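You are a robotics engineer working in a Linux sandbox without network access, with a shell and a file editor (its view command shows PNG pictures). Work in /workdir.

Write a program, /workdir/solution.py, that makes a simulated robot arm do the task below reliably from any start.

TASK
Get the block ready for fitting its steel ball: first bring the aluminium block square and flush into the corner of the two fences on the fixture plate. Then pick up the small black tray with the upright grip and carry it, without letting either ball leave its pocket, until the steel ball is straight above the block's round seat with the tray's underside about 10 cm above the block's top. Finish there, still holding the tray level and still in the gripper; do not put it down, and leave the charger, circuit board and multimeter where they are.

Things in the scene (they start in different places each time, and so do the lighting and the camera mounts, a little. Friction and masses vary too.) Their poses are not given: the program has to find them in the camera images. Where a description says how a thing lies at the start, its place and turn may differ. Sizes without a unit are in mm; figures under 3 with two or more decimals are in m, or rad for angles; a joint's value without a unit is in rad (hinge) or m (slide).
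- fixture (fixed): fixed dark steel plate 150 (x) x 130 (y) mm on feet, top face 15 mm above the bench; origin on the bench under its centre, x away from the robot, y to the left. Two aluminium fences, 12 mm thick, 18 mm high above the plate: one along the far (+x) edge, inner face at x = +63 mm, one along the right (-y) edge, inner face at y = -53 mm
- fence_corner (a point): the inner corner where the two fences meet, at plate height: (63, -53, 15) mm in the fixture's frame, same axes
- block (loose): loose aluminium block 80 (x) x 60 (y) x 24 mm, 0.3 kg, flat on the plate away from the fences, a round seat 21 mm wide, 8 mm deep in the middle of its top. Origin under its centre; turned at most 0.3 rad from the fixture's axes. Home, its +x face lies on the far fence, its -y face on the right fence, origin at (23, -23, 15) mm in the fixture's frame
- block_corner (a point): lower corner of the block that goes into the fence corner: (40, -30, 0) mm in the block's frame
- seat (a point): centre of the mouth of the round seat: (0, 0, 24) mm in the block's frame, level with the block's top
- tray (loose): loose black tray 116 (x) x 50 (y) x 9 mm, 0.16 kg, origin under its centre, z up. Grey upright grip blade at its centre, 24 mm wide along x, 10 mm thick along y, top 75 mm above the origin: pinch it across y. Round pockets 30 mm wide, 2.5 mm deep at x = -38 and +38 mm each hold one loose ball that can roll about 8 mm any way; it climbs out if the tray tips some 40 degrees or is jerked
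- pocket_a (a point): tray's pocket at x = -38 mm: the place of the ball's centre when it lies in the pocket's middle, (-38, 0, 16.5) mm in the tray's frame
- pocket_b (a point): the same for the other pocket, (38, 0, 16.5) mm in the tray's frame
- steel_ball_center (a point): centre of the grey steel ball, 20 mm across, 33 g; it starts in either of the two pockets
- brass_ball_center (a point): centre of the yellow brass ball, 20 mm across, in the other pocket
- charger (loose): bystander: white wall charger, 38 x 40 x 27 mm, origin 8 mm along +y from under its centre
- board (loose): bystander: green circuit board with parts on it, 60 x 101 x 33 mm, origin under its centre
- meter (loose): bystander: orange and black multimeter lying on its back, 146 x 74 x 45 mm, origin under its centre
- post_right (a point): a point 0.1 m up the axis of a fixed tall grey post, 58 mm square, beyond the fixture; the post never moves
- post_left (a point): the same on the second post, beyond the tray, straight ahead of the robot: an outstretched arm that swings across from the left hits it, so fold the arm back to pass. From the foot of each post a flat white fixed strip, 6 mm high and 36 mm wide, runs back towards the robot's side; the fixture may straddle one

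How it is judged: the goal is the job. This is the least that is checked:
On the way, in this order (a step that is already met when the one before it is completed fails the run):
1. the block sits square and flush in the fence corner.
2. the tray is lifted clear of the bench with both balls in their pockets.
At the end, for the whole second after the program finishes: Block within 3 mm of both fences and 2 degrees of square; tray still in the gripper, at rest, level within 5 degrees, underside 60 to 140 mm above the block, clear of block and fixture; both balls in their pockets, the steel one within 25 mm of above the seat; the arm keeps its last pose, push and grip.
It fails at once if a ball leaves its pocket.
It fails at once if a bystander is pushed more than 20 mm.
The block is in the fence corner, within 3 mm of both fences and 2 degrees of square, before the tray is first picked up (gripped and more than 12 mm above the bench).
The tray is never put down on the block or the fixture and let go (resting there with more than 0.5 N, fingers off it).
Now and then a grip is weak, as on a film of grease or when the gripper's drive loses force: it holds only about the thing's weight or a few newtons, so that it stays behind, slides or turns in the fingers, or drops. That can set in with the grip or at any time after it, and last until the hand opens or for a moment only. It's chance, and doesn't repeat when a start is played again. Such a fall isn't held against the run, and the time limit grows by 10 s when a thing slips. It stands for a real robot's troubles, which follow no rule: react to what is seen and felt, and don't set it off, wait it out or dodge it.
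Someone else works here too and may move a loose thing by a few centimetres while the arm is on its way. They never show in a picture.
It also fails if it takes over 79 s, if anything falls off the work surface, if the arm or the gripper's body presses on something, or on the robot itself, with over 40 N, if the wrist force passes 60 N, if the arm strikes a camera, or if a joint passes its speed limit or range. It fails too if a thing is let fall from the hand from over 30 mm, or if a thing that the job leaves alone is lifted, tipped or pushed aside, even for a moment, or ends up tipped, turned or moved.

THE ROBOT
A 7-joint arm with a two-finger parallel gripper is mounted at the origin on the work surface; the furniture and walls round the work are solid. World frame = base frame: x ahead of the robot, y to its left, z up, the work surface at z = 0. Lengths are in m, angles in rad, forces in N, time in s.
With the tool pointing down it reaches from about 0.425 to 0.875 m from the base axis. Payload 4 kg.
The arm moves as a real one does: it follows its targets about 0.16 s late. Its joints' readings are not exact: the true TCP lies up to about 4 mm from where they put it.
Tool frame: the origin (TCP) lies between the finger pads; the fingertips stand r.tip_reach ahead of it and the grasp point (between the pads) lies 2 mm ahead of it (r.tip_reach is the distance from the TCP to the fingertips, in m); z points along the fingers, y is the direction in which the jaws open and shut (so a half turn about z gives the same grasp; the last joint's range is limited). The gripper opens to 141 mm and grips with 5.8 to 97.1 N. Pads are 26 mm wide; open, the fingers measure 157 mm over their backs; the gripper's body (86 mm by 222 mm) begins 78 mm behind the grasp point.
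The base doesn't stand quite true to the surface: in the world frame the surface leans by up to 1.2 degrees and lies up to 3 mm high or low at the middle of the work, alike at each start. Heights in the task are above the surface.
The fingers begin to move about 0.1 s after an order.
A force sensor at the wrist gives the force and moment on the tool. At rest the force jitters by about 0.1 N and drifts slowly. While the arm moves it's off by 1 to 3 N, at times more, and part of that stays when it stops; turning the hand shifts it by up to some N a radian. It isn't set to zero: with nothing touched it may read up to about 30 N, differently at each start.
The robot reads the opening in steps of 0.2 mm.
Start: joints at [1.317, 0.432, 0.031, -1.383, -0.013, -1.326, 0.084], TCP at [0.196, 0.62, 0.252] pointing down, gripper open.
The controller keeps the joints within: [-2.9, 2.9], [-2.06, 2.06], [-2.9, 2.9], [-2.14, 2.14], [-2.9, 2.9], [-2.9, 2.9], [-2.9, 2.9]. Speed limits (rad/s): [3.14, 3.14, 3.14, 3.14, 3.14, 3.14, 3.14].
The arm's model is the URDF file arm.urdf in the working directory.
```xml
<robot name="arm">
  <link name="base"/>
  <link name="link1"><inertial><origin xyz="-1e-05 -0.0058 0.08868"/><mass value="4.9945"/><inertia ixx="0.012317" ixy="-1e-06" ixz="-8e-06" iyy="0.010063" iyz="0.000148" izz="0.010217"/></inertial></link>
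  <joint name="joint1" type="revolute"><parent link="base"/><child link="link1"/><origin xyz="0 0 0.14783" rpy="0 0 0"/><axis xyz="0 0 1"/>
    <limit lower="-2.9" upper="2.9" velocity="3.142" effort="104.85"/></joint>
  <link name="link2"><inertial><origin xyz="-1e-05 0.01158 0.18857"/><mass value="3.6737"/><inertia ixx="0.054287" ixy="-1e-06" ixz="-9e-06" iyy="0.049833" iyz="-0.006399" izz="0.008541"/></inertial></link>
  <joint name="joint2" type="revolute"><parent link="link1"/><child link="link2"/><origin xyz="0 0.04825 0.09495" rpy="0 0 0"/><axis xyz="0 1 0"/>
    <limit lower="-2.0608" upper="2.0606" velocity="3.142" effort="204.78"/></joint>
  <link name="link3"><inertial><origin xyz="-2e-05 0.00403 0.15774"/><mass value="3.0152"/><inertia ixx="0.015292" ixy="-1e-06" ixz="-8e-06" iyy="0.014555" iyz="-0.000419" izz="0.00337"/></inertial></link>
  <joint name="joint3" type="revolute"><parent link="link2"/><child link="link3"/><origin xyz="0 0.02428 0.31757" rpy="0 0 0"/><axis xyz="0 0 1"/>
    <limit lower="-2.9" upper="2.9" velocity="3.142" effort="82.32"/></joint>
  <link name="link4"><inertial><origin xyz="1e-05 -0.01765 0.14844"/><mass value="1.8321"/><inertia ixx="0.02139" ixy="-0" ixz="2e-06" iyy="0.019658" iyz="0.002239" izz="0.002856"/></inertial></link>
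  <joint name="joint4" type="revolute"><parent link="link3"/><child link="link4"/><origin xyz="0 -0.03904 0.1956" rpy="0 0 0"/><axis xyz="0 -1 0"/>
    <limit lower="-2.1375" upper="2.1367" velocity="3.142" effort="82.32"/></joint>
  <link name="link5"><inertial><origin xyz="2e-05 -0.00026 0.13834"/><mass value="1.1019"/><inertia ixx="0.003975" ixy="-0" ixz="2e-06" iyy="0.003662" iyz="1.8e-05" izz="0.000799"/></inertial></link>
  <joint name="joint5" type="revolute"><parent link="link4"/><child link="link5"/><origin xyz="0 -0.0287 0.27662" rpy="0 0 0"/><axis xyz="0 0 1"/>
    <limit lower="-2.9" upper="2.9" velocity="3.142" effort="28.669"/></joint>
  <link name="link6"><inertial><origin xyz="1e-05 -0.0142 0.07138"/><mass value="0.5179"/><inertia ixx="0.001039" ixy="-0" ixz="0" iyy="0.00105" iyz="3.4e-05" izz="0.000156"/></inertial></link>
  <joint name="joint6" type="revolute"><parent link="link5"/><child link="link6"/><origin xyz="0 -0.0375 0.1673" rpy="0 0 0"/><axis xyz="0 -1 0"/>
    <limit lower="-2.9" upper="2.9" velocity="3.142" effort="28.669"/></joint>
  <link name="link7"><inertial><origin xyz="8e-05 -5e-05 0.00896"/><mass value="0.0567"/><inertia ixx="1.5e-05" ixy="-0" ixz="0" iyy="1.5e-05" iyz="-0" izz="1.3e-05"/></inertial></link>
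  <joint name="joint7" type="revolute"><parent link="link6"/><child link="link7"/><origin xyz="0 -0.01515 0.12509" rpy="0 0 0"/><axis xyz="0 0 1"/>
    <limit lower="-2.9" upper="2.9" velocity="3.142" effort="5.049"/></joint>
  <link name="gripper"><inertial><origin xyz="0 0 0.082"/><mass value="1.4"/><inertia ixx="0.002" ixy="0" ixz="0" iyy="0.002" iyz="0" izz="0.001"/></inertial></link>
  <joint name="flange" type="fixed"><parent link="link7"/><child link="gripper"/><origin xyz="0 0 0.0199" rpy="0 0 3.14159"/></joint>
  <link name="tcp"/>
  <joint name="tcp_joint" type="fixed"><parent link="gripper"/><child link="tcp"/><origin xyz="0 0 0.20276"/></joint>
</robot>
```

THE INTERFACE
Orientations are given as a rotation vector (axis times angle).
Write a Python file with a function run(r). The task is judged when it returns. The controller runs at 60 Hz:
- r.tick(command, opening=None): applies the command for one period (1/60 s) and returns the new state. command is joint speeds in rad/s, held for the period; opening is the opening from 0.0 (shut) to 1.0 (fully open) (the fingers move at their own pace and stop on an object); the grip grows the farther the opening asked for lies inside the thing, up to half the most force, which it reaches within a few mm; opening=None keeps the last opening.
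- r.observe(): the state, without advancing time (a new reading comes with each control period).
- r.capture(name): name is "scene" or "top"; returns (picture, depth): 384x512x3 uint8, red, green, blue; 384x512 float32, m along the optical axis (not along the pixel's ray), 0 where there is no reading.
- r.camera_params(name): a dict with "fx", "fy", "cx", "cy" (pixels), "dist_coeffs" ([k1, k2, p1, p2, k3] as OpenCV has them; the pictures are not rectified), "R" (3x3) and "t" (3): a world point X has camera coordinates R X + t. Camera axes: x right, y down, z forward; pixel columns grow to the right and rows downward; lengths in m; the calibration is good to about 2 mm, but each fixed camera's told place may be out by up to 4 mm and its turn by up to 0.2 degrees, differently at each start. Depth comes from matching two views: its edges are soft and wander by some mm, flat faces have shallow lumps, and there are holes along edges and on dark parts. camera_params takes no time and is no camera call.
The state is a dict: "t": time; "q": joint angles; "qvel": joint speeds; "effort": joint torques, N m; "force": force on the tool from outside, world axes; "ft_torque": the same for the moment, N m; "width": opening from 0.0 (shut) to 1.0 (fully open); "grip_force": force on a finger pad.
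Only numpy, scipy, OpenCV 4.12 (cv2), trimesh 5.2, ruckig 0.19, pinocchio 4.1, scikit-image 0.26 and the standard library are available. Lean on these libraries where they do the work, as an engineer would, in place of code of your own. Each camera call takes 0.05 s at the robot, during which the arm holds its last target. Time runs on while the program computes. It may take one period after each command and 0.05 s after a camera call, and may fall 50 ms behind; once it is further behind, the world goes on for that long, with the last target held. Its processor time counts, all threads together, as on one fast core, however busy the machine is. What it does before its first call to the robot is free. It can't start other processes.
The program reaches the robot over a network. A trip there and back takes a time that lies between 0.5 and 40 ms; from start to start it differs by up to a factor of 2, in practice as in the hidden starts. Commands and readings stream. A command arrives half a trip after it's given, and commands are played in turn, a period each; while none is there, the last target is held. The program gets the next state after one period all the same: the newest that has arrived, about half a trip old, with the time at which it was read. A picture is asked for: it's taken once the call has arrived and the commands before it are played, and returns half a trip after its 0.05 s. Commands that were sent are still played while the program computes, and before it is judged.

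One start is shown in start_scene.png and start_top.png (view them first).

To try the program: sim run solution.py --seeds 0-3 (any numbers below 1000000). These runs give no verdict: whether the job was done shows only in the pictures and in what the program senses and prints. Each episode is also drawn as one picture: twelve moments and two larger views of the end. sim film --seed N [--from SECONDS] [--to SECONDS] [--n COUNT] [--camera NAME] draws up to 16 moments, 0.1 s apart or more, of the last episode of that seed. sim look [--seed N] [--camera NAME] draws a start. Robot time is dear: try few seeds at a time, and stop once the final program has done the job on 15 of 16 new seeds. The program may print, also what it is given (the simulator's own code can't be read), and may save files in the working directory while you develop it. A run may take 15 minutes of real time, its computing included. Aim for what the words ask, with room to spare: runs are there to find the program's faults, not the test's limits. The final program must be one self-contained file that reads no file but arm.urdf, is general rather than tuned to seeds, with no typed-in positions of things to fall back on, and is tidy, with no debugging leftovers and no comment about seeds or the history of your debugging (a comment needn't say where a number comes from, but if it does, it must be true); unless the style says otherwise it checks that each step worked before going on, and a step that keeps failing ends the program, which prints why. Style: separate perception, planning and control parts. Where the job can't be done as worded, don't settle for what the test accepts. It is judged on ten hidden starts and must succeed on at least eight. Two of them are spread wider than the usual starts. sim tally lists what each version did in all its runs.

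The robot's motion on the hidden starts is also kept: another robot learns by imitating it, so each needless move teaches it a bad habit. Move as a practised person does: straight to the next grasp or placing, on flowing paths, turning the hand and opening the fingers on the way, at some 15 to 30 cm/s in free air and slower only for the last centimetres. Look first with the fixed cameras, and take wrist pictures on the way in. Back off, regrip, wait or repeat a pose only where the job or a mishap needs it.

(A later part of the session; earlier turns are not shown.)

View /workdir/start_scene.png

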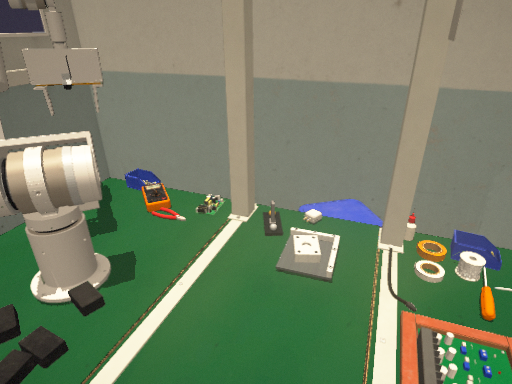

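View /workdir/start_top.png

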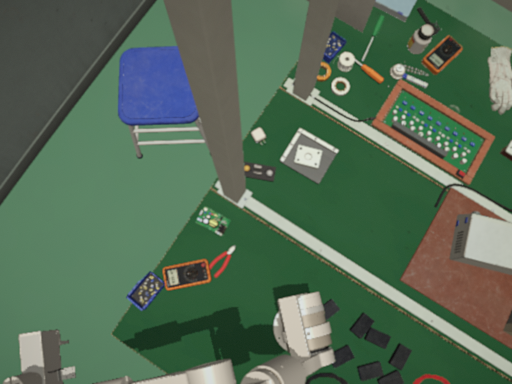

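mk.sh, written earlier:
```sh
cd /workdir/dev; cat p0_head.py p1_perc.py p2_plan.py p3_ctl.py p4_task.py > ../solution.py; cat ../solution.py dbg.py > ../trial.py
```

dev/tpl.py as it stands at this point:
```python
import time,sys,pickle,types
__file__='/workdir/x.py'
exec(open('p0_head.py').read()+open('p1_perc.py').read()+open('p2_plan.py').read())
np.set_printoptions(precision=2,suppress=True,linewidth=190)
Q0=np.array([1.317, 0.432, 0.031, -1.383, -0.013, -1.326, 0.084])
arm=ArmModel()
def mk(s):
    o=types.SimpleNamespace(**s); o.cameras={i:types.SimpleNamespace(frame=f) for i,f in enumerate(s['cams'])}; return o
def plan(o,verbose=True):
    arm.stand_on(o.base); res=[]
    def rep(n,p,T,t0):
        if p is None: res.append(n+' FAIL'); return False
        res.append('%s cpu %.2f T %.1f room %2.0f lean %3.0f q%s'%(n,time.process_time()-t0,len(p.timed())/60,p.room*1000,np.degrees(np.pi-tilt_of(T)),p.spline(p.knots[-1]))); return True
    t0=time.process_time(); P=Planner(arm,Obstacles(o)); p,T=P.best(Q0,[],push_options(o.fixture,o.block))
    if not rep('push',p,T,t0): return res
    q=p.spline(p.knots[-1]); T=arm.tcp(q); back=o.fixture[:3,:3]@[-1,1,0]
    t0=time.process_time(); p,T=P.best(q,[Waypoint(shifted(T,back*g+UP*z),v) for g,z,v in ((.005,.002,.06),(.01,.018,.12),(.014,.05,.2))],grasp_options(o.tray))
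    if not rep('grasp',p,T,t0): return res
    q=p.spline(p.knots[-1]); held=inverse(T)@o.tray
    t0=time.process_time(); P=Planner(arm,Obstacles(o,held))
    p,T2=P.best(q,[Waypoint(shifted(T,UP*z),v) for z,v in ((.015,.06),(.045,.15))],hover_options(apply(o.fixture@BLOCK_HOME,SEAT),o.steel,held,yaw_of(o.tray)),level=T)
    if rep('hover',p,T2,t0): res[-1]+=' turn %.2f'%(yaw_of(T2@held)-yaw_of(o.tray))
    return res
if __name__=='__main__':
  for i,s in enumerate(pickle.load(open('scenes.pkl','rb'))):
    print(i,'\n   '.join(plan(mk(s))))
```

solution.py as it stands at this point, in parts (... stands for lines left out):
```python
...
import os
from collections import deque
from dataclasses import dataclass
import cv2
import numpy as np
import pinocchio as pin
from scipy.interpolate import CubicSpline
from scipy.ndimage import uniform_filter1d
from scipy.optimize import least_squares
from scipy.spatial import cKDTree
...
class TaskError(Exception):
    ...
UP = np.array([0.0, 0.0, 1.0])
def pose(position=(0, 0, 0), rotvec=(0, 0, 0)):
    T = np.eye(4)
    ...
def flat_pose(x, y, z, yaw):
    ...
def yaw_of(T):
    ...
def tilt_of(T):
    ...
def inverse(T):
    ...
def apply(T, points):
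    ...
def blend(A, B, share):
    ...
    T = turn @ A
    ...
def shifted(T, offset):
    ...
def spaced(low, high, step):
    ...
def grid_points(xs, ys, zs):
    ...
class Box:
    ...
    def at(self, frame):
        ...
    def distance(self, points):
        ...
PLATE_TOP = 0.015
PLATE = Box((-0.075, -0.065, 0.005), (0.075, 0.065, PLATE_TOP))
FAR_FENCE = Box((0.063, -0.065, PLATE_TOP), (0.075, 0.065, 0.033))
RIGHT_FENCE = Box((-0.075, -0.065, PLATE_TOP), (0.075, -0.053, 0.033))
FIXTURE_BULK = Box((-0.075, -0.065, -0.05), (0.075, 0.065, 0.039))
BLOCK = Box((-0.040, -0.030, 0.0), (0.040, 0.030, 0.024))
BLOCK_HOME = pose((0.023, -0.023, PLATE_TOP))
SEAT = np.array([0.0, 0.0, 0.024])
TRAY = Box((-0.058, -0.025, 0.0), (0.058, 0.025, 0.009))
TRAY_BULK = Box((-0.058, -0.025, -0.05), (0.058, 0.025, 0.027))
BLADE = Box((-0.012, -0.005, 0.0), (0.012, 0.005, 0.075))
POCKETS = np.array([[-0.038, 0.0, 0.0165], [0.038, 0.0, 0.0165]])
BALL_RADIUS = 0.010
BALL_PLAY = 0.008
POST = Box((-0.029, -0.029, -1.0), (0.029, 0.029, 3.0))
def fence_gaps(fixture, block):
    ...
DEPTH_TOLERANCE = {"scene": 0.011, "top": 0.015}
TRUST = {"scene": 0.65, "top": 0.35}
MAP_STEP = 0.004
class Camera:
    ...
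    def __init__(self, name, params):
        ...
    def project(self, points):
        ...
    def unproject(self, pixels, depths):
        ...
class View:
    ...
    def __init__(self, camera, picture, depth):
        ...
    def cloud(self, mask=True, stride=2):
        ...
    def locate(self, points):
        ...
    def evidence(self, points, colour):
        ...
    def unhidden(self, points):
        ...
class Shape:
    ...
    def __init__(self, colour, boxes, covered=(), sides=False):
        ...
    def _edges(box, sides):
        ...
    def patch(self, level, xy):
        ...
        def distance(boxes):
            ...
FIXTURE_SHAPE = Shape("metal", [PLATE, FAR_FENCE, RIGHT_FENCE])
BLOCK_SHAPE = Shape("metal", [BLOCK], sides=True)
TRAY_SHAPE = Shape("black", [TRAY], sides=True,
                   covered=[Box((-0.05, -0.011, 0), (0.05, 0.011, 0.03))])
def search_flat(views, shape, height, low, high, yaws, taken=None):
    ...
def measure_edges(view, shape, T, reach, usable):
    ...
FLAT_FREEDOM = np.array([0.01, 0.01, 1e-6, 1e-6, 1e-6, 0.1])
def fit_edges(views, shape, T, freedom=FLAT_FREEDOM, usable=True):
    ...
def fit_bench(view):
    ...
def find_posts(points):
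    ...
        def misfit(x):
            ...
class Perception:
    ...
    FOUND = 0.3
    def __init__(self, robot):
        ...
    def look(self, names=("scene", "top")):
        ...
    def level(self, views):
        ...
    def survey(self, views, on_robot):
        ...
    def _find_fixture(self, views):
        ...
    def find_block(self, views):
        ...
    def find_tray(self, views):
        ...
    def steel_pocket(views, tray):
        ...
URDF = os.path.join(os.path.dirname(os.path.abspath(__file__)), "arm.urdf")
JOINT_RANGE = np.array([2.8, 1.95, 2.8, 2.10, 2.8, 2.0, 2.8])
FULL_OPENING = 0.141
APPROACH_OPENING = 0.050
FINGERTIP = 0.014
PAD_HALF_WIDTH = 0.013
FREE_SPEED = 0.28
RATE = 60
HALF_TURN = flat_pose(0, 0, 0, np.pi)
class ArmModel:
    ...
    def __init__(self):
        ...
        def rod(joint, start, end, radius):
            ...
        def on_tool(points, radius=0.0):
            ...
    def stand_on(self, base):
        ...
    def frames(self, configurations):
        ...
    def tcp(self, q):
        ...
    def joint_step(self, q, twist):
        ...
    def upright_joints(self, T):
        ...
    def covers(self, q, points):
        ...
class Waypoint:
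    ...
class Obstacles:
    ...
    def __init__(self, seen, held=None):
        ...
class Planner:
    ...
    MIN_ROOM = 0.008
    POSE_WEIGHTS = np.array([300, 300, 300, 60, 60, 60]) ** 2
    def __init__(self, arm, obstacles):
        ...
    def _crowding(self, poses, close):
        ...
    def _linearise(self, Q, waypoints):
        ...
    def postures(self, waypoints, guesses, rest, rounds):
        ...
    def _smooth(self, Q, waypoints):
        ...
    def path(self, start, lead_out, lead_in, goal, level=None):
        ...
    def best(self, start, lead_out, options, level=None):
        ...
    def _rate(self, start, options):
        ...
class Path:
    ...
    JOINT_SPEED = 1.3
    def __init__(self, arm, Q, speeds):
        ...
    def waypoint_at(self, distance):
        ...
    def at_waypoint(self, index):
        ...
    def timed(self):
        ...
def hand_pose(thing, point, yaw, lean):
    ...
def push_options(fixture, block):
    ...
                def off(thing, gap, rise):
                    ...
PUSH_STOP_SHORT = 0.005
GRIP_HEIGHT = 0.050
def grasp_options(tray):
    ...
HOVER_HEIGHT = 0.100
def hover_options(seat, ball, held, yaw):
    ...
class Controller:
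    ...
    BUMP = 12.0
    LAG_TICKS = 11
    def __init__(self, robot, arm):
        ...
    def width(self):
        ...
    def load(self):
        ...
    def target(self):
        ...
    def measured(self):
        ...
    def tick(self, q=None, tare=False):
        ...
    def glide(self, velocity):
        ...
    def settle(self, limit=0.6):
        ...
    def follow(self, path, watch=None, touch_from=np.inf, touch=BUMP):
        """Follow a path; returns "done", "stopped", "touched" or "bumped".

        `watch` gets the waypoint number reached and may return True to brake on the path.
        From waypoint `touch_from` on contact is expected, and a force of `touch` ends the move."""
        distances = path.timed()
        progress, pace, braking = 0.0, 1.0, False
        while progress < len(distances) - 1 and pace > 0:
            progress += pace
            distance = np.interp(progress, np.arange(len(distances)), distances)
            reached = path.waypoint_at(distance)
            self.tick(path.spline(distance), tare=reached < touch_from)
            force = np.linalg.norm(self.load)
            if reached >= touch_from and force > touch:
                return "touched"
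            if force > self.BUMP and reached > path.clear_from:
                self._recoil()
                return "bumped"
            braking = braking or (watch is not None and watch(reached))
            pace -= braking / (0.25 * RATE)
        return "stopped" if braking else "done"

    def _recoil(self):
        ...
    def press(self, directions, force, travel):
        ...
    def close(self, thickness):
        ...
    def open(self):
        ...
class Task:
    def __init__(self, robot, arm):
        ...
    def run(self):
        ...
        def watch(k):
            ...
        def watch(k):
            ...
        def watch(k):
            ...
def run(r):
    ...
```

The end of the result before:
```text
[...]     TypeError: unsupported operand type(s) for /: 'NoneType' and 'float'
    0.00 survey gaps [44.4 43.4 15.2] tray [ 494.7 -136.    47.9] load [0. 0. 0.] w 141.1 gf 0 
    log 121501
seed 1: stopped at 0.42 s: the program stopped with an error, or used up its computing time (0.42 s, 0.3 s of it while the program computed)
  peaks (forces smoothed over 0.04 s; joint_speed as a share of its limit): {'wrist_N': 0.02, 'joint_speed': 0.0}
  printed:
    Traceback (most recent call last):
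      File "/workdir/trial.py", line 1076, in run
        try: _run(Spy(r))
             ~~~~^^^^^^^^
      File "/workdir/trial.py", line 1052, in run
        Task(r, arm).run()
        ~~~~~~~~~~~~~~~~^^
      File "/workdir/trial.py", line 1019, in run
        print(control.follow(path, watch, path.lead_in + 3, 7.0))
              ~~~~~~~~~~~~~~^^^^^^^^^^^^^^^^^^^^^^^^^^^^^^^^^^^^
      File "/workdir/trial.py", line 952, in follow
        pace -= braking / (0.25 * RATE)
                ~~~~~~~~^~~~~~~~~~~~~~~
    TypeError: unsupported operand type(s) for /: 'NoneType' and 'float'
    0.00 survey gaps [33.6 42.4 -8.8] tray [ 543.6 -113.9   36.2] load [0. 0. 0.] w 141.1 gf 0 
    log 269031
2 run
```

```bash
cd /workdir/dev; sed -i 's/(watch is not None and watch(reached))/bool(watch and watch(reached))/' p3_ctl.py; sh mk.sh; cd ..; wc -l solution.py; sim run trial.py --seeds 0-1 --film
```

```text
1054 solution.py
seed 0: ran (18.01 s, 0.47 s of it while the program computed)
  peaks (forces smoothed over 0.04 s; joint_speed as a share of its limit): {'wrist_N': 16.65, 'joint_speed': 0.43}
  printed:
    0.00 survey gaps [44.4 43.4 15.2] tray [ 494.7 -136.    47.9] load [0. 0. 0.] w 141.1 gf 0 
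    3.56 pre-push gaps [44.2 43.5 15.1] tray [ 494.5 -136.3   47.9] load [ 0.7 -0.8 -0.8] w 50.1 gf 0 
    4.39 pre-push gaps [44.5 43.8 15.5] tray [ 494.8 -136.6   48.1] load [-0.6  0.1 -0.4] w 50.1 gf 0 
    done
    7.12 path end gaps [44.5 43.8 15.5] tray [ 494.8 -136.6   48.1] load [-1.2  0.3  0.1] w 50.1 gf 0 ('tgt-ref', array([-5.,  5.,  0.]), 'meas-ref', array([-7.5,  6. ,  0.6]))
    True
    9.74 pressed gaps [ 29.7 -11.9   2.8] tray [ 494.7 -136.3   48. ] load [-11.9   5.5   9.7] w 50.1 gf 6 ('tgt-ref', array([ 9. , -1.1,  0. ]), 'meas-ref', array([-2.3,  2.6,  0.5]))
    11.61 pre-grasp gaps [-0.   1.5  0.5] tray [ 494.5 -136.3   47.8] load [-0.4  1.3  1.1] w 50.1 gf 0 
    done
    True
    13.42 gripped gaps [0.  2.9 1.3] tray [ 496.7 -137.7   48.3] load [-0.8  0.6  0.2] w 9.8 gf 49 ('tgt-ref', array([ 0.,  0., -0.]), 'meas-ref', array([-2.2,  1.5,  0.3]))
    14.36 lifted gaps [0.  2.9 1.3] tray [ 496.7 -137.7   48.3] load [ 0.3 -0.2 -1.1] w 9.8 gf 49 
    done
    16.59 end gaps [-0.3  2.   0.6] tray [ 496.7 -137.7   48.3] load [-0.1  0.3 -0.3] w 9.8 gf 49 ('tgt-ref', array([ 0.,  0., -0.]), 'meas-ref', array([-0.4,  1.4,  0.3]))
    log 121501
seed 1: ran (17.02 s, 0.48 s of it while the program computed)
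  peaks (forces smoothed over 0.04 s; joint_speed as a share of its limit): {'wrist_N': 15.29, 'joint_speed': 0.42}
  printed:
    0.00 survey gaps [33.6 42.4 -8.8] tray [ 543.6 -113.9   36.2] load [0. 0. 0.] w 141.1 gf 0 
    3.52 pre-push gaps [33.5 42.1 -8.5] tray [ 544.1 -113.5   36.3] load [-1.3  0.4  0.1] w 50.1 gf 0 
    4.39 pre-push gaps [33.4 42.6 -8.9] tray [ 543.8 -114.8   35.4] load [ 0.5 -0.5  1.3] w 50.1 gf 0 
    done
    6.91 path end gaps [33.4 42.6 -8.9] tray [ 543.8 -114.8   35.4] load [-0.3  0.3 -0.4] w 50.1 gf 0 ('tgt-ref', array([-5.,  5.,  0.]), 'meas-ref', array([-7.1,  5.8,  0.6]))
    True
    8.64 pressed gaps [ 20.7 -13.7   0.1] tray [ 543.6 -113.8   36.2] load [-10.1   6.6   7.8] w 50.1 gf 6 ('tgt-ref', array([ 5.9, -4.3,  0. ]), 'meas-ref', array([-0.8, -0.8,  0. ]))
    10.53 pre-grasp gaps [0.9 3.4 4.9] tray [ 544.  -113.6   36.3] load [ 0.3  0.3 -0.8] w 50.1 gf 0 
    done
    True
    12.32 gripped gaps [-1.4  1.9  0.7] tray [ 544.5 -113.3   36.6] load [-0.2 -0.   1.2] w 9.8 gf 49 ('tgt-ref', array([-0., -0., -0.]), 'meas-ref', array([-1. ,  0.9,  0.1]))
    13.22 lifted gaps [-1.4  1.9  0.7] tray [ 544.5 -113.3   36.6] load [ 0.4  0.2 -0.8] w 9.8 gf 49 
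    done
    15.61 end gaps [-0.7  1.9  0.7] tray [ 544.5 -113.3   36.6] load [ 0.   0.1 -0.5] w 9.8 gf 49 ('tgt-ref', array([ 0.,  0., -0.]), 'meas-ref', array([ 0.2,  2.2, -0. ]))
    log 269031
seed 0 drawn, picture: /workdir/pics/film_21_0.png
seed 1 drawn, picture: /workdir/pics/film_21_1.png
2 run
```

View /workdir/pics/film_21_1.png

```bash
cd /workdir/dev; cat > lg.py <<'E'
import time,sys,pickle,types
__file__='/workdir/x.py'
exec(open('/workdir/solution.py').read())
np.set_printoptions(precision=1,suppress=True,linewidth=190)
def loadlog(n): return pickle.load(open(f'/workdir/data/log_{n}.pkl','rb'))
def trace(L,t0,t1,step=3):
    arm=ArmModel(); m=L['marks'][0][3]; arm.stand_on(m['base']); Fi=inverse(m['fixture'])
    q=np.array(L['shots'][0][2]['q']); f0=None
    for k,(c,o,s) in enumerate(L['ticks']):
        q=q+c/60
        if t0<=s['t']<=t1 and k%step==0:
            if f0 is None: f0=s['force']; m0=s['ft_torque']
            print('%.2f'%s['t'],'cmd',(Fi@arm.tcp(q))[:3,3]*1e3,'meas',(Fi@arm.tcp(s['q']))[:3,3]*1e3,'F',Fi[:3,:3]@(s['force']-f0),'M',Fi[:3,:3]@(s['ft_torque']-m0)*100,'o %.1f w %.1f gf %.1f'%(o*141,s['width']*141,s['grip_force']))
def sheet(L,f=3,w=64,h=48):
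    T={'scene':[],'top':[]}; m=L['marks'][0][3]
    for n,k,a,b,(im,dp) in L['shots']:
        cam=Camera(n,L['params'][n]); u=cam.project((m['fixture'][:3,3]+m['tray'][:3,3])/2+[0,0,.05])[0]
        c=cv2.resize(cv2.getRectSubPix(im[...,::-1].copy(),(2*w+1,2*h+1),tuple(np.rint(u))),None,fx=f,fy=f,interpolation=cv2.INTER_CUBIC)
        cv2.putText(c,'%.1f'%b['t'],(5,20),0,.7,(0,255,255),2); T[n].append(c)
    t=T['scene']+T['top']; t+=[t[0]*0]*(-len(t)%5)
    cv2.imwrite('/workdir/dev/a.png',np.vstack([np.hstack(t[k:k+5]) for k in range(0,len(t),5)]))
if __name__=='__main__':
    L=loadlog(sys.argv[1]); sheet(L)
    if len(sys.argv)>2: trace(L,float(sys.argv[2]),float(sys.argv[3]),int(sys.argv[4]))
E
python lg.py 121501 5 10.4 5;  python lg.py 269031 6.5 9.2 5
```

View /workdir/dev/a.png

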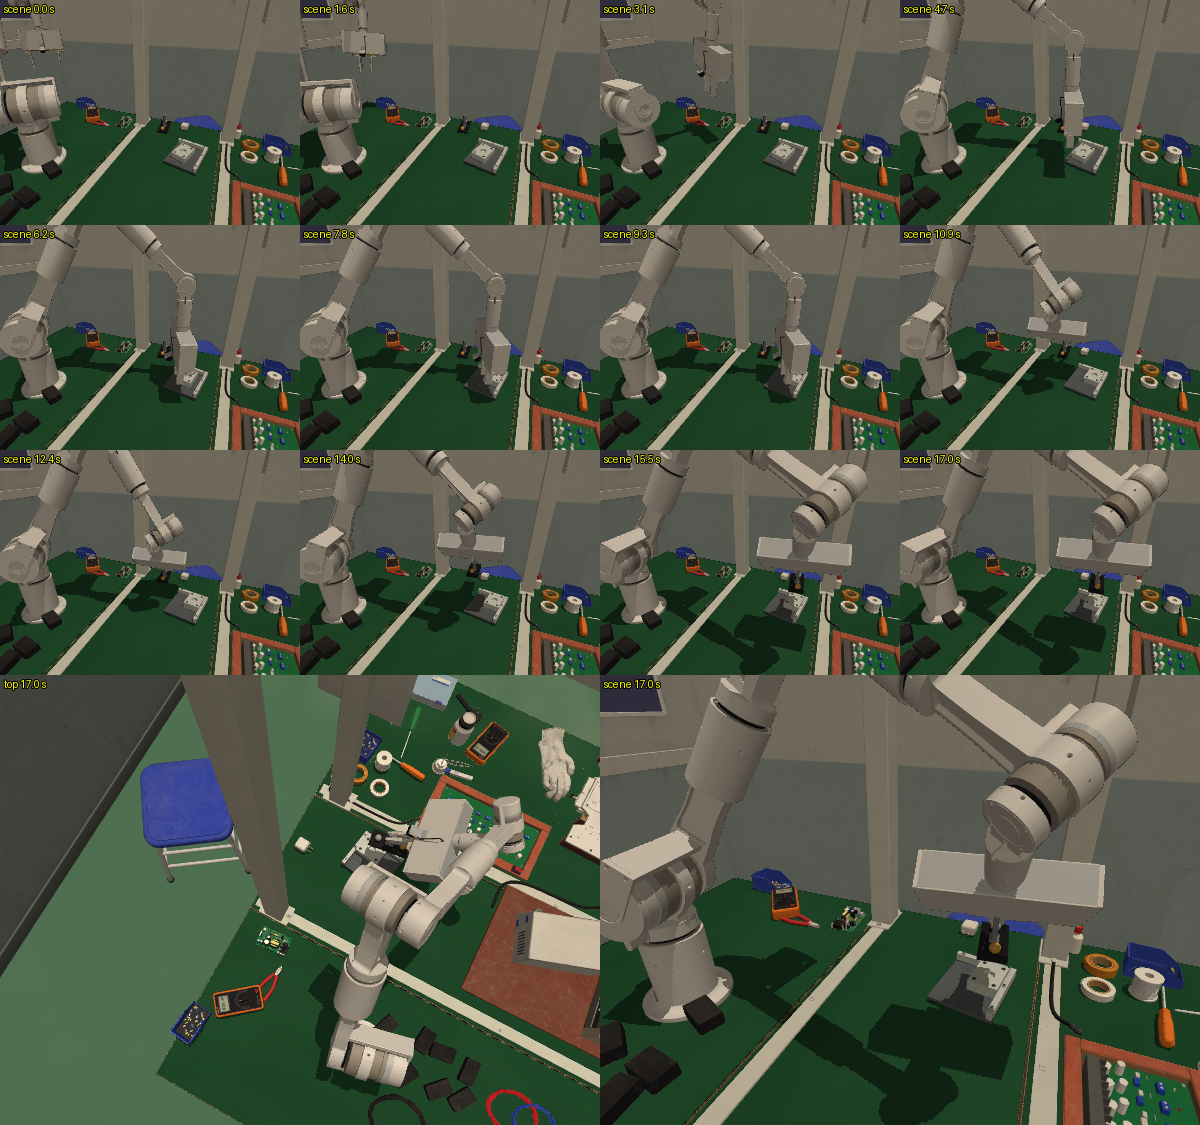

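```text
5.04 cmd [-62.2  35.   53.6] meas [-63.1  36.3  64.7] F [0. 0. 0.] M [0. 0. 0.] o 50.0 w 50.1 gf 0.0
5.12 cmd [-61.   34.2  49.2] meas [-63.1  35.9  59.1] F [-0.8  0.7 -0.3] M [-1.2  1.4  0.3] o 50.0 w 50.1 gf 0.0
5.21 cmd [-59.5  33.3  45.3] meas [-62.7  35.3  54.2] F [-0.3 -0.2  0.1] M [-0.8  2.1  0.4] o 50.0 w 50.1 gf 0.0
5.29 cmd [-57.7  32.3  42. ] meas [-61.9  34.5  49.8] F [ 0.2 -0.1  0. ] M [ 0.8 -0.   0. ] o 50.0 w 50.1 gf 0.0
5.38 cmd [-55.5  31.1  39.7] meas [-60.6  33.6  45.9] F [0.3 0.7 0.4] M [ 0.5 -0.   0.7] o 50.0 w 50.1 gf 0.0
5.46 cmd [-53.   29.6  38.4] meas [-59.2  33.2  42.5] F [-0.3  0.2  0.4] M [-1.1  1.7  0.6] o 50.0 w 50.1 gf 0.0
5.54 cmd [-50.1  28.   37.9] meas [-57.7  33.5  39.6] F [0.2 0.4 0. ] M [-0.7  1.1 -0.9] o 50.0 w 50.1 gf 0.0
5.62 cmd [-47.2  26.3  37.9] meas [-55.9  33.   38.4] F [-0.2  0.9  0. ] M [0.9 2.6 0.1] o 50.0 w 50.1 gf 0.0
5.71 cmd [-44.3  24.7  38.1] meas [-53.   30.4  38.2] F [ 0.1 -0.6  0.5] M [-2.1 -0.9 -1.5] o 50.0 w 50.1 gf 0.0
5.79 cmd [-41.5  23.2  38.2] meas [-49.6  27.3  38.3] F [ 0.2 -0.2  0.5] M [-1.1 -1.2  0.5] o 50.0 w 50.1 gf 0.0
5.88 cmd [-38.9  21.8  38.2] meas [-46.3  25.3  38.4] F [-0.   0.   0.5] M [4.8 7.2 1. ] o 50.0 w 50.1 gf 0.2
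5.96 cmd [-36.3  20.5  38.2] meas [-42.4  23.8  38.3] F [0.1 0.2 0.6] M [ 4.6 10.2  1.3] o 50.0 w 50.1 gf 0.2
6.04 cmd [-33.7  19.2  38.1] meas [-38.8  22.6  38.3] F [0.3 0.4 0.4] M [5.9 6.7 1.1] o 50.0 w 50.1 gf 0.2
6.12 cmd [-31.1  17.8  38.1] meas [-36.5  21.2  38.3] F [-0.1  1.  -0.2] M [8.4 8.4 1.9] o 50.0 w 50.1 gf 0.2
6.21 cmd [-28.4  16.4  38. ] meas [-34.2  19.8  38.4] F [-0.6  0.3  0. ] M [5.4 7.8 0.5] o 50.0 w 50.1 gf 0.2
6.29 cmd [-25.8  15.   38. ] meas [-31.8  18.3  38.4] F [-1.   0.3  0.1] M [7.4 9.1 1.2] o 50.0 w 50.1 gf 0.2
6.38 cmd [-23.2  13.7  38. ] meas [-29.2  16.9  38.4] F [ 0.2  0.2 -0.2] M [6.9 7.7 1.3] o 50.0 w 50.1 gf 0.2
6.46 cmd [-20.9  12.5  38. ] meas [-26.7  15.5  38.4] F [-0.4  0.4 -0.3] M [7.3 8.2 1.4] o 50.0 w 50.1 gf 0.2
6.54 cmd [-18.8  11.4  38. ] meas [-24.3  14.1  38.5] F [-1.   0.1 -0.2] M [7.3 9.4 1. ] o 50.0 w 50.1 gf 0.2
6.62 cmd [-16.8  10.3  38. ] meas [-22.1  12.9  38.5] F [-0.6  0.5 -0. ] M [ 6.4 10.3  1.5] o 50.0 w 50.1 gf 0.2
6.71 cmd [-15.1   9.4  38. ] meas [-20.1  11.7  38.5] F [0.3 0.2 0. ] M [7.4 9.9 1.1] o 50.0 w 50.1 gf 0.2
6.79 cmd [-13.4   8.6  38. ] meas [-18.2  10.7  38.6] F [-0.8  0.3 -0.5] M [ 7.2 10.9  1.3] o 50.0 w 50.1 gf 0.3
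6.88 cmd [-12.    7.8  38. ] meas [-16.5   9.8  38.6] F [-0.3  0.4  0. ] M [ 7.1 11.1  2.5] o 50.0 w 50.1 gf 0.2
6.96 cmd [-10.8   7.3  38. ] meas [-14.9   8.9  38.6] F [-0.8  0.3 -0. ] M [ 6.2 11.3  2.2] o 50.0 w 50.1 gf 0.3
7.04 cmd [-10.3   7.   38. ] meas [-13.5   8.2  38.7] F [-0.6 -0.  -0.3] M [ 5.1 10.2  1.1] o 50.0 w 50.1 gf 0.3
7.12 cmd [-10.2   6.9  38. ] meas [-12.7   8.   38.6] F [-0.9  1.1  0.4] M [20.3 16.6  4.6] o 50.0 w 50.1 gf 0.4
7.21 cmd [-9.5  6.3 38. ] meas [-12.2   7.7  38.6] F [-0.7  1.1  0.2] M [21.1 15.7  3.9] o 50.0 w 50.1 gf 0.4
7.29 cmd [-8.8  5.6 38. ] meas [-11.7   7.3  38.6] F [-0.8  1.1 -0.2] M [21.  16.3  3.9] o 50.0 w 50.1 gf 0.4
7.38 cmd [-8.1  4.9 38. ] meas [-11.2   6.6  38.7] F [-0.3  0.6 -0.4] M [17.9 14.8  3.4] o 50.0 w 50.1 gf 0.4
7.46 cmd [-7.4  4.2 38. ] meas [-10.7   5.8  38.8] F [-0.5  0.7 -0.5] M [14.6 14.5  3.8] o 50.0 w 50.1 gf 0.4
7.54 cmd [-6.7  3.5 38. ] meas [-10.2   5.   38.8] F [-0.   0.7 -0.5] M [15.7 14.3  3.2] o 50.0 w 50.1 gf 0.4
7.62 cmd [-6.   2.8 38. ] meas [-10.    4.8  38.8] F [-0.8  2.1 -0.1] M [49.5 24.   8.9] o 50.0 w 50.1 gf 1.1
7.71 cmd [-5.3  2.2 38. ] meas [-9.7  4.7 38.7] F [-1.2  3.8  1.3] M [86.9 31.  13.1] o 50.0 w 50.1 gf 1.9
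7.79 cmd [-4.7  1.7 38. ] meas [-9.5  4.6 38.7] F [-1.8  5.5  2.8] M [129.1  41.9  18.4] o 50.0 w 50.1 gf 2.8
7.88 cmd [-4.   1.4 38. ] meas [-9.1  4.6 38.6] F [-2.   6.5  4.2] M [150.8  46.1  22.4] o 50.0 w 50.1 gf 3.3
7.96 cmd [-3.5  1.1 38. ] meas [-8.6  4.5 38.6] F [-2.6  7.   4.9] M [166.7  50.3  23.9] o 50.0 w 50.1 gf 3.6
8.04 cmd [-2.9  0.9 38. ] meas [-8.1  4.5 38.6] F [-2.8  7.7  5.6] M [181.2  53.4  24.7] o 50.0 w 50.1 gf 3.9
8.12 cmd [-2.4  0.7 38. ] meas [-7.7  4.5 38.6] F [-3.6  8.   6.2] M [189.   72.2  27. ] o 50.0 w 50.1 gf 4.1
8.21 cmd [-1.9  0.5 38. ] meas [-7.7  4.5 38.5] F [-4.6  8.3  7. ] M [196.1  90.5  30.6] o 50.0 w 50.1 gf 4.2
8.29 cmd [-1.5  0.4 38. ] meas [-7.6  4.5 38.5] F [-4.6  8.7  7.2] M [207.6  91.9  29.9] o 50.0 w 50.1 gf 4.5
8.38 cmd [-1.1  0.3 38. ] meas [-7.7  4.4 38.6] F [-4.8  8.9  7.4] M [216.3  93.3  31.8] o 50.0 w 50.1 gf 4.7
8.46 cmd [-0.7  0.2 38. ] meas [-7.6  4.4 38.6] F [-4.9  9.4  7.9] M [224.5  95.2  31.8] o 50.0 w 50.1 gf 4.8
8.54 cmd [-0.3  0.1 38. ] meas [-7.6  4.3 38.6] F [-4.9  9.6  8. ] M [231.5  95.7  32.7] o 50.0 w 50.1 gf 5.0
8.62 cmd [ 0.   0.1 38. ] meas [-7.6  4.4 38.6] F [-5.7  9.5  8.1] M [232.3 111.8  34.1] o 50.0 w 50.1 gf 5.0
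8.71 cmd [ 0.4  0.1 38. ] meas [-7.6  4.4 38.6] F [-5.6 10.   8.6] M [242.2 106.8  35.3] o 50.0 w 50.1 gf 5.2
8.79 cmd [ 0.7  0.1 38. ] meas [-7.6  4.4 38.6] F [-5.7 10.3  8.8] M [248.3 111.9  36.5] o 50.0 w 50.1 gf 5.3
8.88 cmd [ 1.   0.1 38. ] meas [-7.6  4.4 38.6] F [-6.  10.5  8.9] M [252.8 114.2  36. ] o 50.0 w 50.1 gf 5.4
8.96 cmd [ 1.3  0.1 38. ] meas [-7.6  4.4 38.6] F [-6.  10.7  9.3] M [257.3 114.7  38.1] o 50.0 w 50.1 gf 5.5
9.04 cmd [ 1.6  0.2 38. ] meas [-7.6  4.4 38.6] F [-6.2 10.9  9.5] M [261.8 116.5  36.9] o 50.0 w 50.1 gf 5.6
9.12 cmd [ 1.9  0.2 38. ] meas [-7.6  4.4 38.6] F [-6.2 11.1  9.7] M [264.8 117.5  38.6] o 50.0 w 50.1 gf 5.7
9.21 cmd [ 2.1  0.3 38. ] meas [-7.6  4.4 38.6] F [-6.7 11.   9.9] M [267.7 123.9  39.6] o 50.0 w 50.1 gf 5.7
9.29 cmd [ 2.4  0.4 38. ] meas [-7.6  4.4 38.6] F [-6.2 11.3 10.2] M [272.7 116.7  40.6] o 50.0 w 50.1 gf 5.9
9.38 cmd [ 2.7  0.5 38. ] meas [-7.6  4.4 38.6] F [-6.3 11.4 10.4] M [274.3 120.   39.6] o 50.0 w 50.1 gf 5.9
9.46 cmd [ 2.9  0.6 38. ] meas [-7.6  4.4 38.6] F [-6.5 11.4 10.4] M [275.7 119.7  39.6] o 50.0 w 50.1 gf 5.9
9.54 cmd [ 3.2  0.7 38. ] meas [-7.6  4.4 38.6] F [-6.4 11.4 10.2] M [275.8 120.7  39.9] o 50.0 w 50.1 gf 5.9
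9.62 cmd [ 3.5  0.8 38. ] meas [-7.6  4.5 38.6] F [-6.7 11.3 10.5] M [273.2 126.8  39.9] o 50.0 w 50.1 gf 5.9
9.71 cmd [ 3.7  0.8 38. ] meas [-7.6  4.5 38.6] F [-7.8 10.8 10. ] M [262.3 149.3  40.2] o 50.0 w 50.1 gf 5.6
10.01 cmd [ 3.6  1.  38. ] meas [-7.3  4.5 38.4] F [-7.9  9.5  8.6] M [233.9 152.9  35.5] o 50.0 w 50.1 gf 5.0
10.09 cmd [ 2.3  2.3 37.9] meas [-7.2  4.6 38.4] F [-8.1  9.1  7.9] M [222.4 153.3  34.3] o 50.0 w 50.1 gf 4.8
10.18 cmd [-0.5  5.1 38.2] meas [-6.5  4.6 38.2] F [-5.7  5.7  2.1] M [133.5 127.3  22.4] o 50.0 w 50.1 gf 3.0
10.26 cmd [-3.2  7.8 39.9] meas [-5.8  4.7 38.5] F [-4.7  4.3 -2.2] M [ 99.4 104.   17.9] o 50.0 w 50.1 gf 2.2
10.34 cmd [-5.2  9.9 44.6] meas [-4.6  4.9 39.9] F [-1.8  1.6 -2.1] M [50.4 49.   6.3] o 50.0 w 50.1 gf 1.5
6.54 cmd [-12.7  11.3  38. ] meas [-16.5  15.3  38.6] F [0. 0. 0.] M [0. 0. 0.] o 50.0 w 50.1 gf 0.3
6.62 cmd [-11.7   9.5  38. ] meas [-15.3  13.1  38.6] F [ 0.2 -0.4  0. ] M [ 0.1 -0.3 -1. ] o 50.0 w 50.1 gf 0.3
6.71 cmd [-10.8   8.1  38. ] meas [-14.2  11.1  38.6] F [-1.1 -0.7  0.8] M [ 0.1 -1.1 -1.9] o 50.0 w 50.1 gf 0.3
6.79 cmd [-10.4   7.2  38. ] meas [-13.2   9.4  38.6] F [-0.3 -0.3 -0.3] M [-0.  -0.4 -1.5] o 50.0 w 50.1 gf 0.3
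6.88 cmd [-10.2   6.9  38. ] meas [-12.5   8.1  38.7] F [ 0.2 -0.3  0. ] M [-0.7 -0.8 -1.2] o 50.0 w 50.1 gf 0.3
6.96 cmd [-9.8  6.5 38. ] meas [-12.1   7.4  38.7] F [-0.1  0.   0.1] M [ 0.2 -1.3 -0.7] o 50.0 w 50.1 gf 0.3
7.04 cmd [-9.   5.8 38. ] meas [-11.8   7.   38.7] F [ 0.1 -0.2 -0. ] M [ 2.   1.  -1.3] o 50.0 w 50.1 gf 0.3
7.12 cmd [-8.3  5.1 38. ] meas [-11.3   6.4  38.7] F [-0.3 -0.1  0.3] M [-0.8  1.7 -1.3] o 50.0 w 50.1 gf 0.3
7.21 cmd [-7.6  4.4 38. ] meas [-10.5   5.7  38.7] F [-0.6 -0.5 -0.2] M [-1.2  1.6 -2.3] o 50.0 w 50.1 gf 0.3
7.29 cmd [-6.9  3.6 38. ] meas [-9.8  5.  38.7] F [-0.6 -0.8 -0.1] M [ 0.1  1.2 -2.8] o 50.0 w 50.1 gf 0.3
7.38 cmd [-6.2  2.9 38. ] meas [-9.1  4.3 38.7] F [-0.7 -0.5  0.2] M [-0.3  2.  -1.9] o 50.0 w 50.1 gf 0.3
7.46 cmd [-5.5  2.2 38. ] meas [-8.4  3.7 38.7] F [-0.8  0.2  0.8] M [14.1  6.9 -3.7] o 50.0 w 50.1 gf 0.6
7.54 cmd [-4.8  1.5 38. ] meas [-7.9  3.5 38.6] F [-1.5  1.5  1.4] M [38.8 13.9 -5.6] o 50.0 w 50.1 gf 1.2
7.62 cmd [-4.2  0.9 38. ] meas [-7.5  3.1 38.4] F [-1.8  2.2  1.4] M [52.4 26.5 -6. ] o 50.0 w 50.1 gf 1.6
7.71 cmd [-3.6  0.4 38. ] meas [-7.2  2.8 38.3] F [-2.1  3.3  2.4] M [79.3 39.8 -9.5] o 50.0 w 50.1 gf 2.2
7.79 cmd [-3.  -0.1 38. ] meas [-6.8  2.3 38.2] F [-2.8  3.4  2.3] M [ 87.3  50.2 -11.1] o 50.0 w 50.1 gf 2.3
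7.88 cmd [-2.5 -0.5 38. ] meas [-6.2  1.4 38.2] F [-2.4  2.7  0.4] M [ 80.8  60.  -12.2] o 50.0 w 50.1 gf 2.4
7.96 cmd [-1.9 -1.  38. ] meas [-6.1  1.4 38.1] F [-3.7  4.4  2.3] M [111.   79.7 -11.7] o 50.0 w 50.1 gf 2.8
8.04 cmd [-1.5 -1.3 38. ] meas [-6.1  1.3 38.1] F [-4.5  5.3  3.6] M [130.6  94.1 -11.3] o 50.0 w 50.1 gf 3.3
8.12 cmd [-1.1 -1.6 38. ] meas [-6.1  1.3 38.1] F [-4.9  6.   4.5] M [147.4 107.   -9.2] o 50.0 w 50.1 gf 3.9
8.21 cmd [-0.7 -1.9 38. ] meas [-6.   1.2 38.1] F [-5.6  6.9  5.3] M [162.  118.4  -8. ] o 50.0 w 50.1 gf 4.2
8.29 cmd [-0.4 -2.  38. ] meas [-6.   1.2 38. ] F [-6.1  7.5  6.3] M [177.  124.7  -7.3] o 50.0 w 50.1 gf 4.7
8.38 cmd [-0.1 -2.2 38. ] meas [-6.   1.2 38. ] F [-6.5  8.   6.9] M [188.6 132.5  -5.3] o 50.0 w 50.1 gf 4.9
8.46 cmd [ 0.2 -2.3 38. ] meas [-6.   1.2 38. ] F [-6.7  8.4  7.3] M [198.3 140.2  -4.3] o 50.0 w 50.1 gf 5.1
8.54 cmd [ 0.4 -2.4 38. ] meas [-6.   1.2 38. ] F [-7.   8.9  7.7] M [207.8 143.2  -3.5] o 50.0 w 50.1 gf 5.3
8.62 cmd [ 0.6 -2.4 38. ] meas [-6.   1.1 38. ] F [-7.   8.9  8.1] M [214.2 146.9  -1.1] o 50.0 w 50.1 gf 5.7
8.94 cmd [ 0.4 -2.1 38. ] meas [-6.   1.1 38. ] F [-7.6  9.4  8.6] M [223.6 152.9   1.3] o 50.0 w 50.1 gf 5.9
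9.03 cmd [-1.4 -0.3 38. ] meas [-6.   1.1 38. ] F [-7.5  9.4  8.6] M [223.1 152.4   0.4] o 50.0 w 50.1 gf 5.9
9.11 cmd [-4.5  2.8 38.6] meas [-6.   1.1 38. ] F [-7.1  9.   9.5] M [221.  144.5  -1.3] o 50.0 w 50.1 gf 5.8
9.19 cmd [-7.2  5.6 41.3] meas [-6.1  1.3 38. ] F [-3.3  3.7  5.2] M [96.  65.8 -4.4] o 50.0 w 50.1 gf 3.7
```

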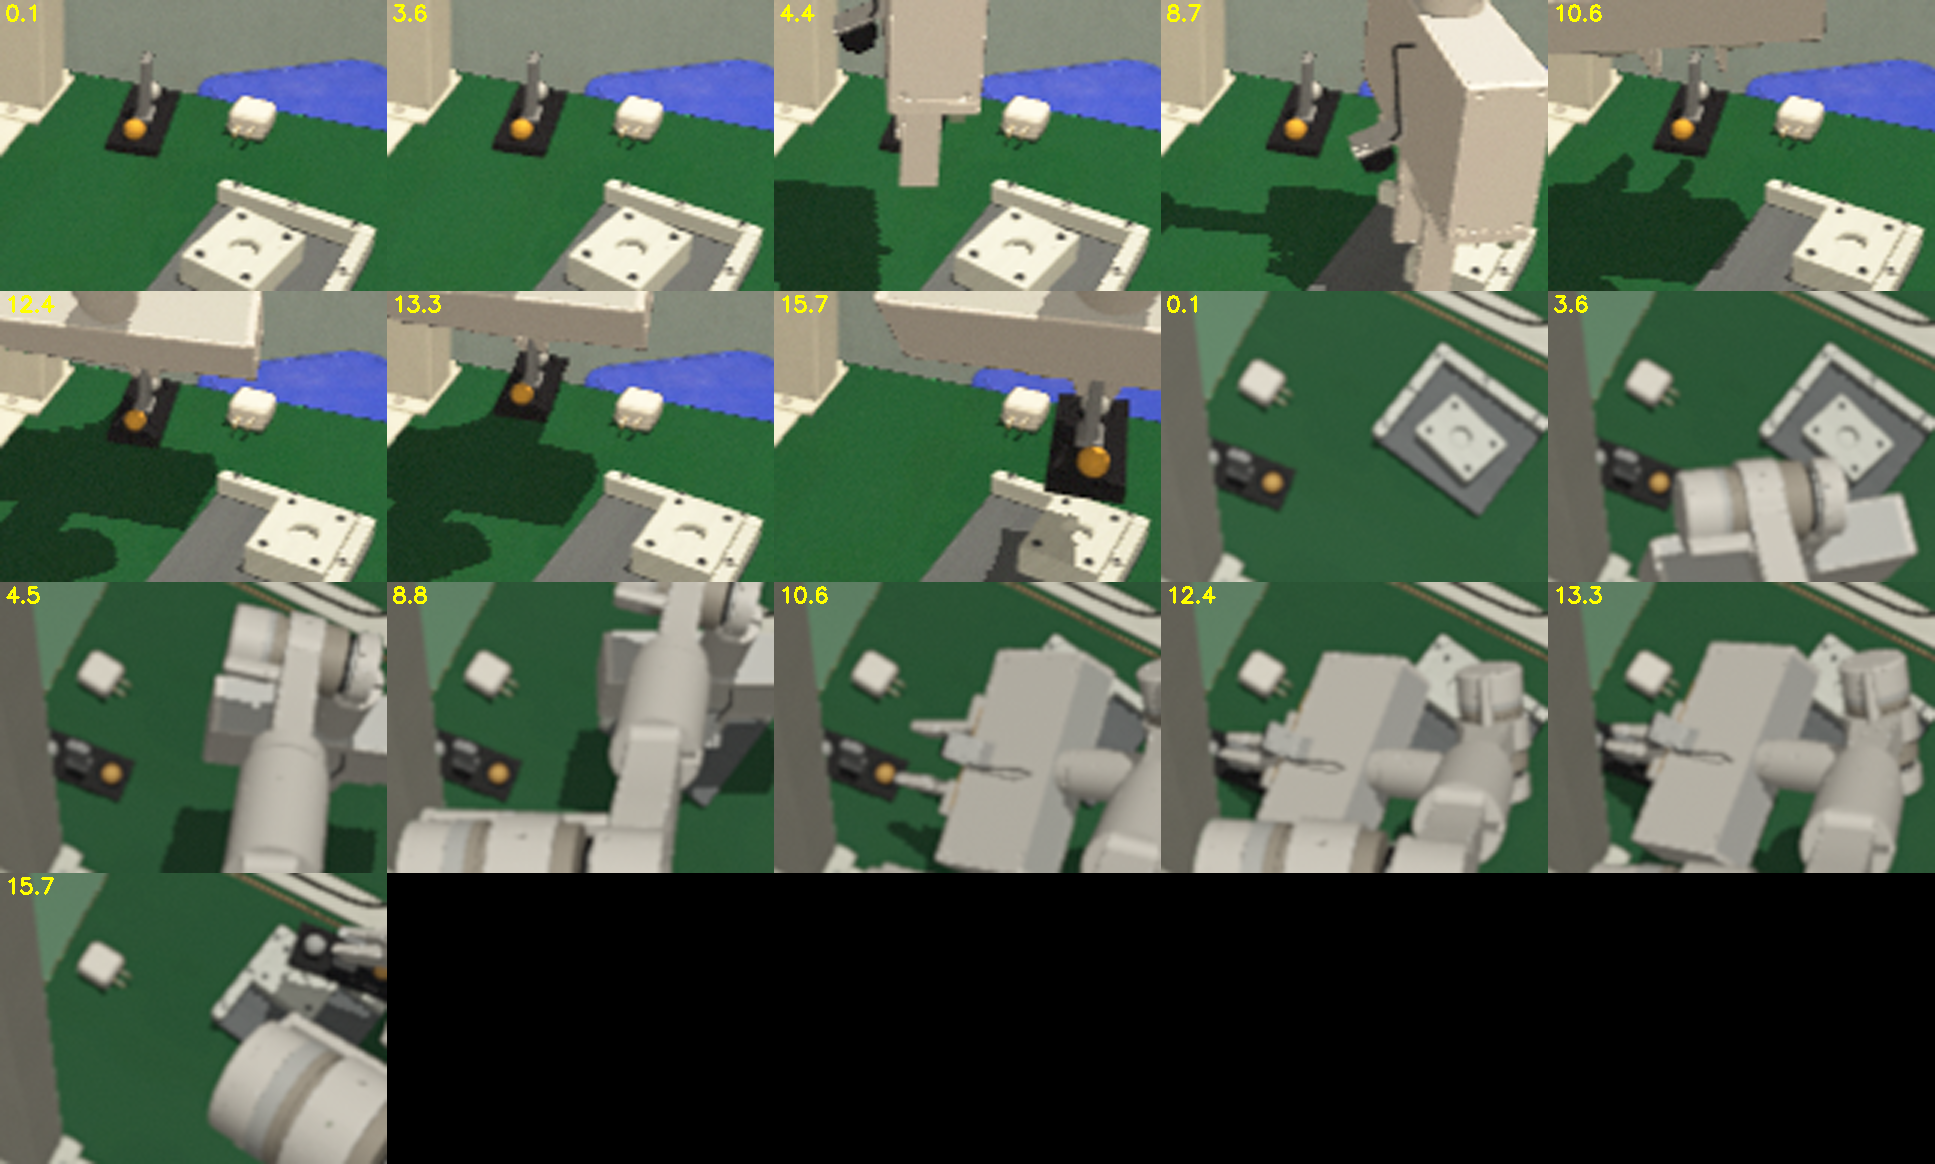

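```bash
cd /workdir/dev; cat > t5.py <<'E'
from lg import *
def views_of(L,mark):
    tag,nt,ns,m=mark; V=[]
    for n,k,a,b,shot in L['shots'][ns-2:ns]:
        c=Camera(n,L['params'][n]); c.frame=m['cams'][0 if n=='scene' else 1]; V.append((View(c,*shot),shot[0]))
    return V,m
def draw(view,things,pic,c,f=9,w=34,h=26):
    u=np.rint(view.camera.project(c)[0]).astype(int); x0,y0=u-[w,h]
    im=cv2.resize(cv2.getRectSubPix(pic[...,::-1].copy(),(2*w+1,2*h+1),(float(u[0]),float(u[1]))),None,fx=f,fy=f,interpolation=cv2.INTER_NEAREST)
    for sh,T,col in things:
        P=measure_edges(view,sh,T,1.5,True)[0]
        for p in view.camera.project(P)[0]: cv2.circle(im,tuple(np.rint((p-[x0,y0]+.5)*f-.5).astype(int).tolist()),1,col,-1)
    return im
if __name__=='__main__':
  rows=[]
  for n in ('121501','269031'):
    L=loadlog(n); row=[]
    for mark in L['marks']:
        if mark[0] in ('pre-grasp','gripped','end'):
            V,m=views_of(L,mark); H=m['fixture']@BLOCK_HOME
            row.append(draw(V[0][0],[(FIXTURE_SHAPE,m['fixture'],(255,0,0)),(BLOCK_SHAPE,H,(0,0,255))],V[0][1],apply(H,SEAT)))
            e=apply(BLOCK_HOME,BLOCK_SHAPE.points); us=(e[:,0]<0.053)&(e[:,1]>-0.043)
            print(n,mark[0],[np.array(fence_gaps(m['fixture'],fit_edges(vs,BLOCK_SHAPE,H,usable=u)))*[1e3,1e3,57.3] for vs in ([V[0][0]],[V[1][0]]) for u in (us,True)])
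    rows.append(np.hstack(row))
  cv2.imwrite('a.png',np.vstack(rows))
E
python t5.py
```

View /workdir/dev/a.png

```text
121501 pre-grasp [array([-1.4,  0.8, -0.1]), array([-1.6,  1.2, -0.8]), array([1.9, 6.7, 0.6]), array([ 1.9, -1.4, -0.4])]
121501 gripped [array([-1.1,  1.6,  0.2]), array([-1.7,  1.8,  0.3]), array([2.5, 4.3, 2.1]), array([2. , 2.2, 1.3])]
121501 end [array([-0.9,  2. ,  0.5]), array([-1.5,  2. ,  0.6]), array([1.7, 1.7, 0.2]), array([1.1, 1.9, 0.5])]
269031 pre-grasp [array([-1.7,  1.5,  0.2]), array([-2.3,  1.9,  0.4]), array([-0.,  0.,  0.]), array([-0.,  0.,  0.])]
269031 gripped [array([-1.7,  1.5,  0.2]), array([-2.3,  1.9,  0.4]), array([0. , 1.2, 0. ]), array([-11.3,  -5.4,  -1.7])]
269031 end [array([-1.1,  1.7,  0.5]), array([-1.3,  2.1,  0.6]), array([ 1.4,  1.9, -0.1]), array([-6.7,  2.1,  0.6])]
```

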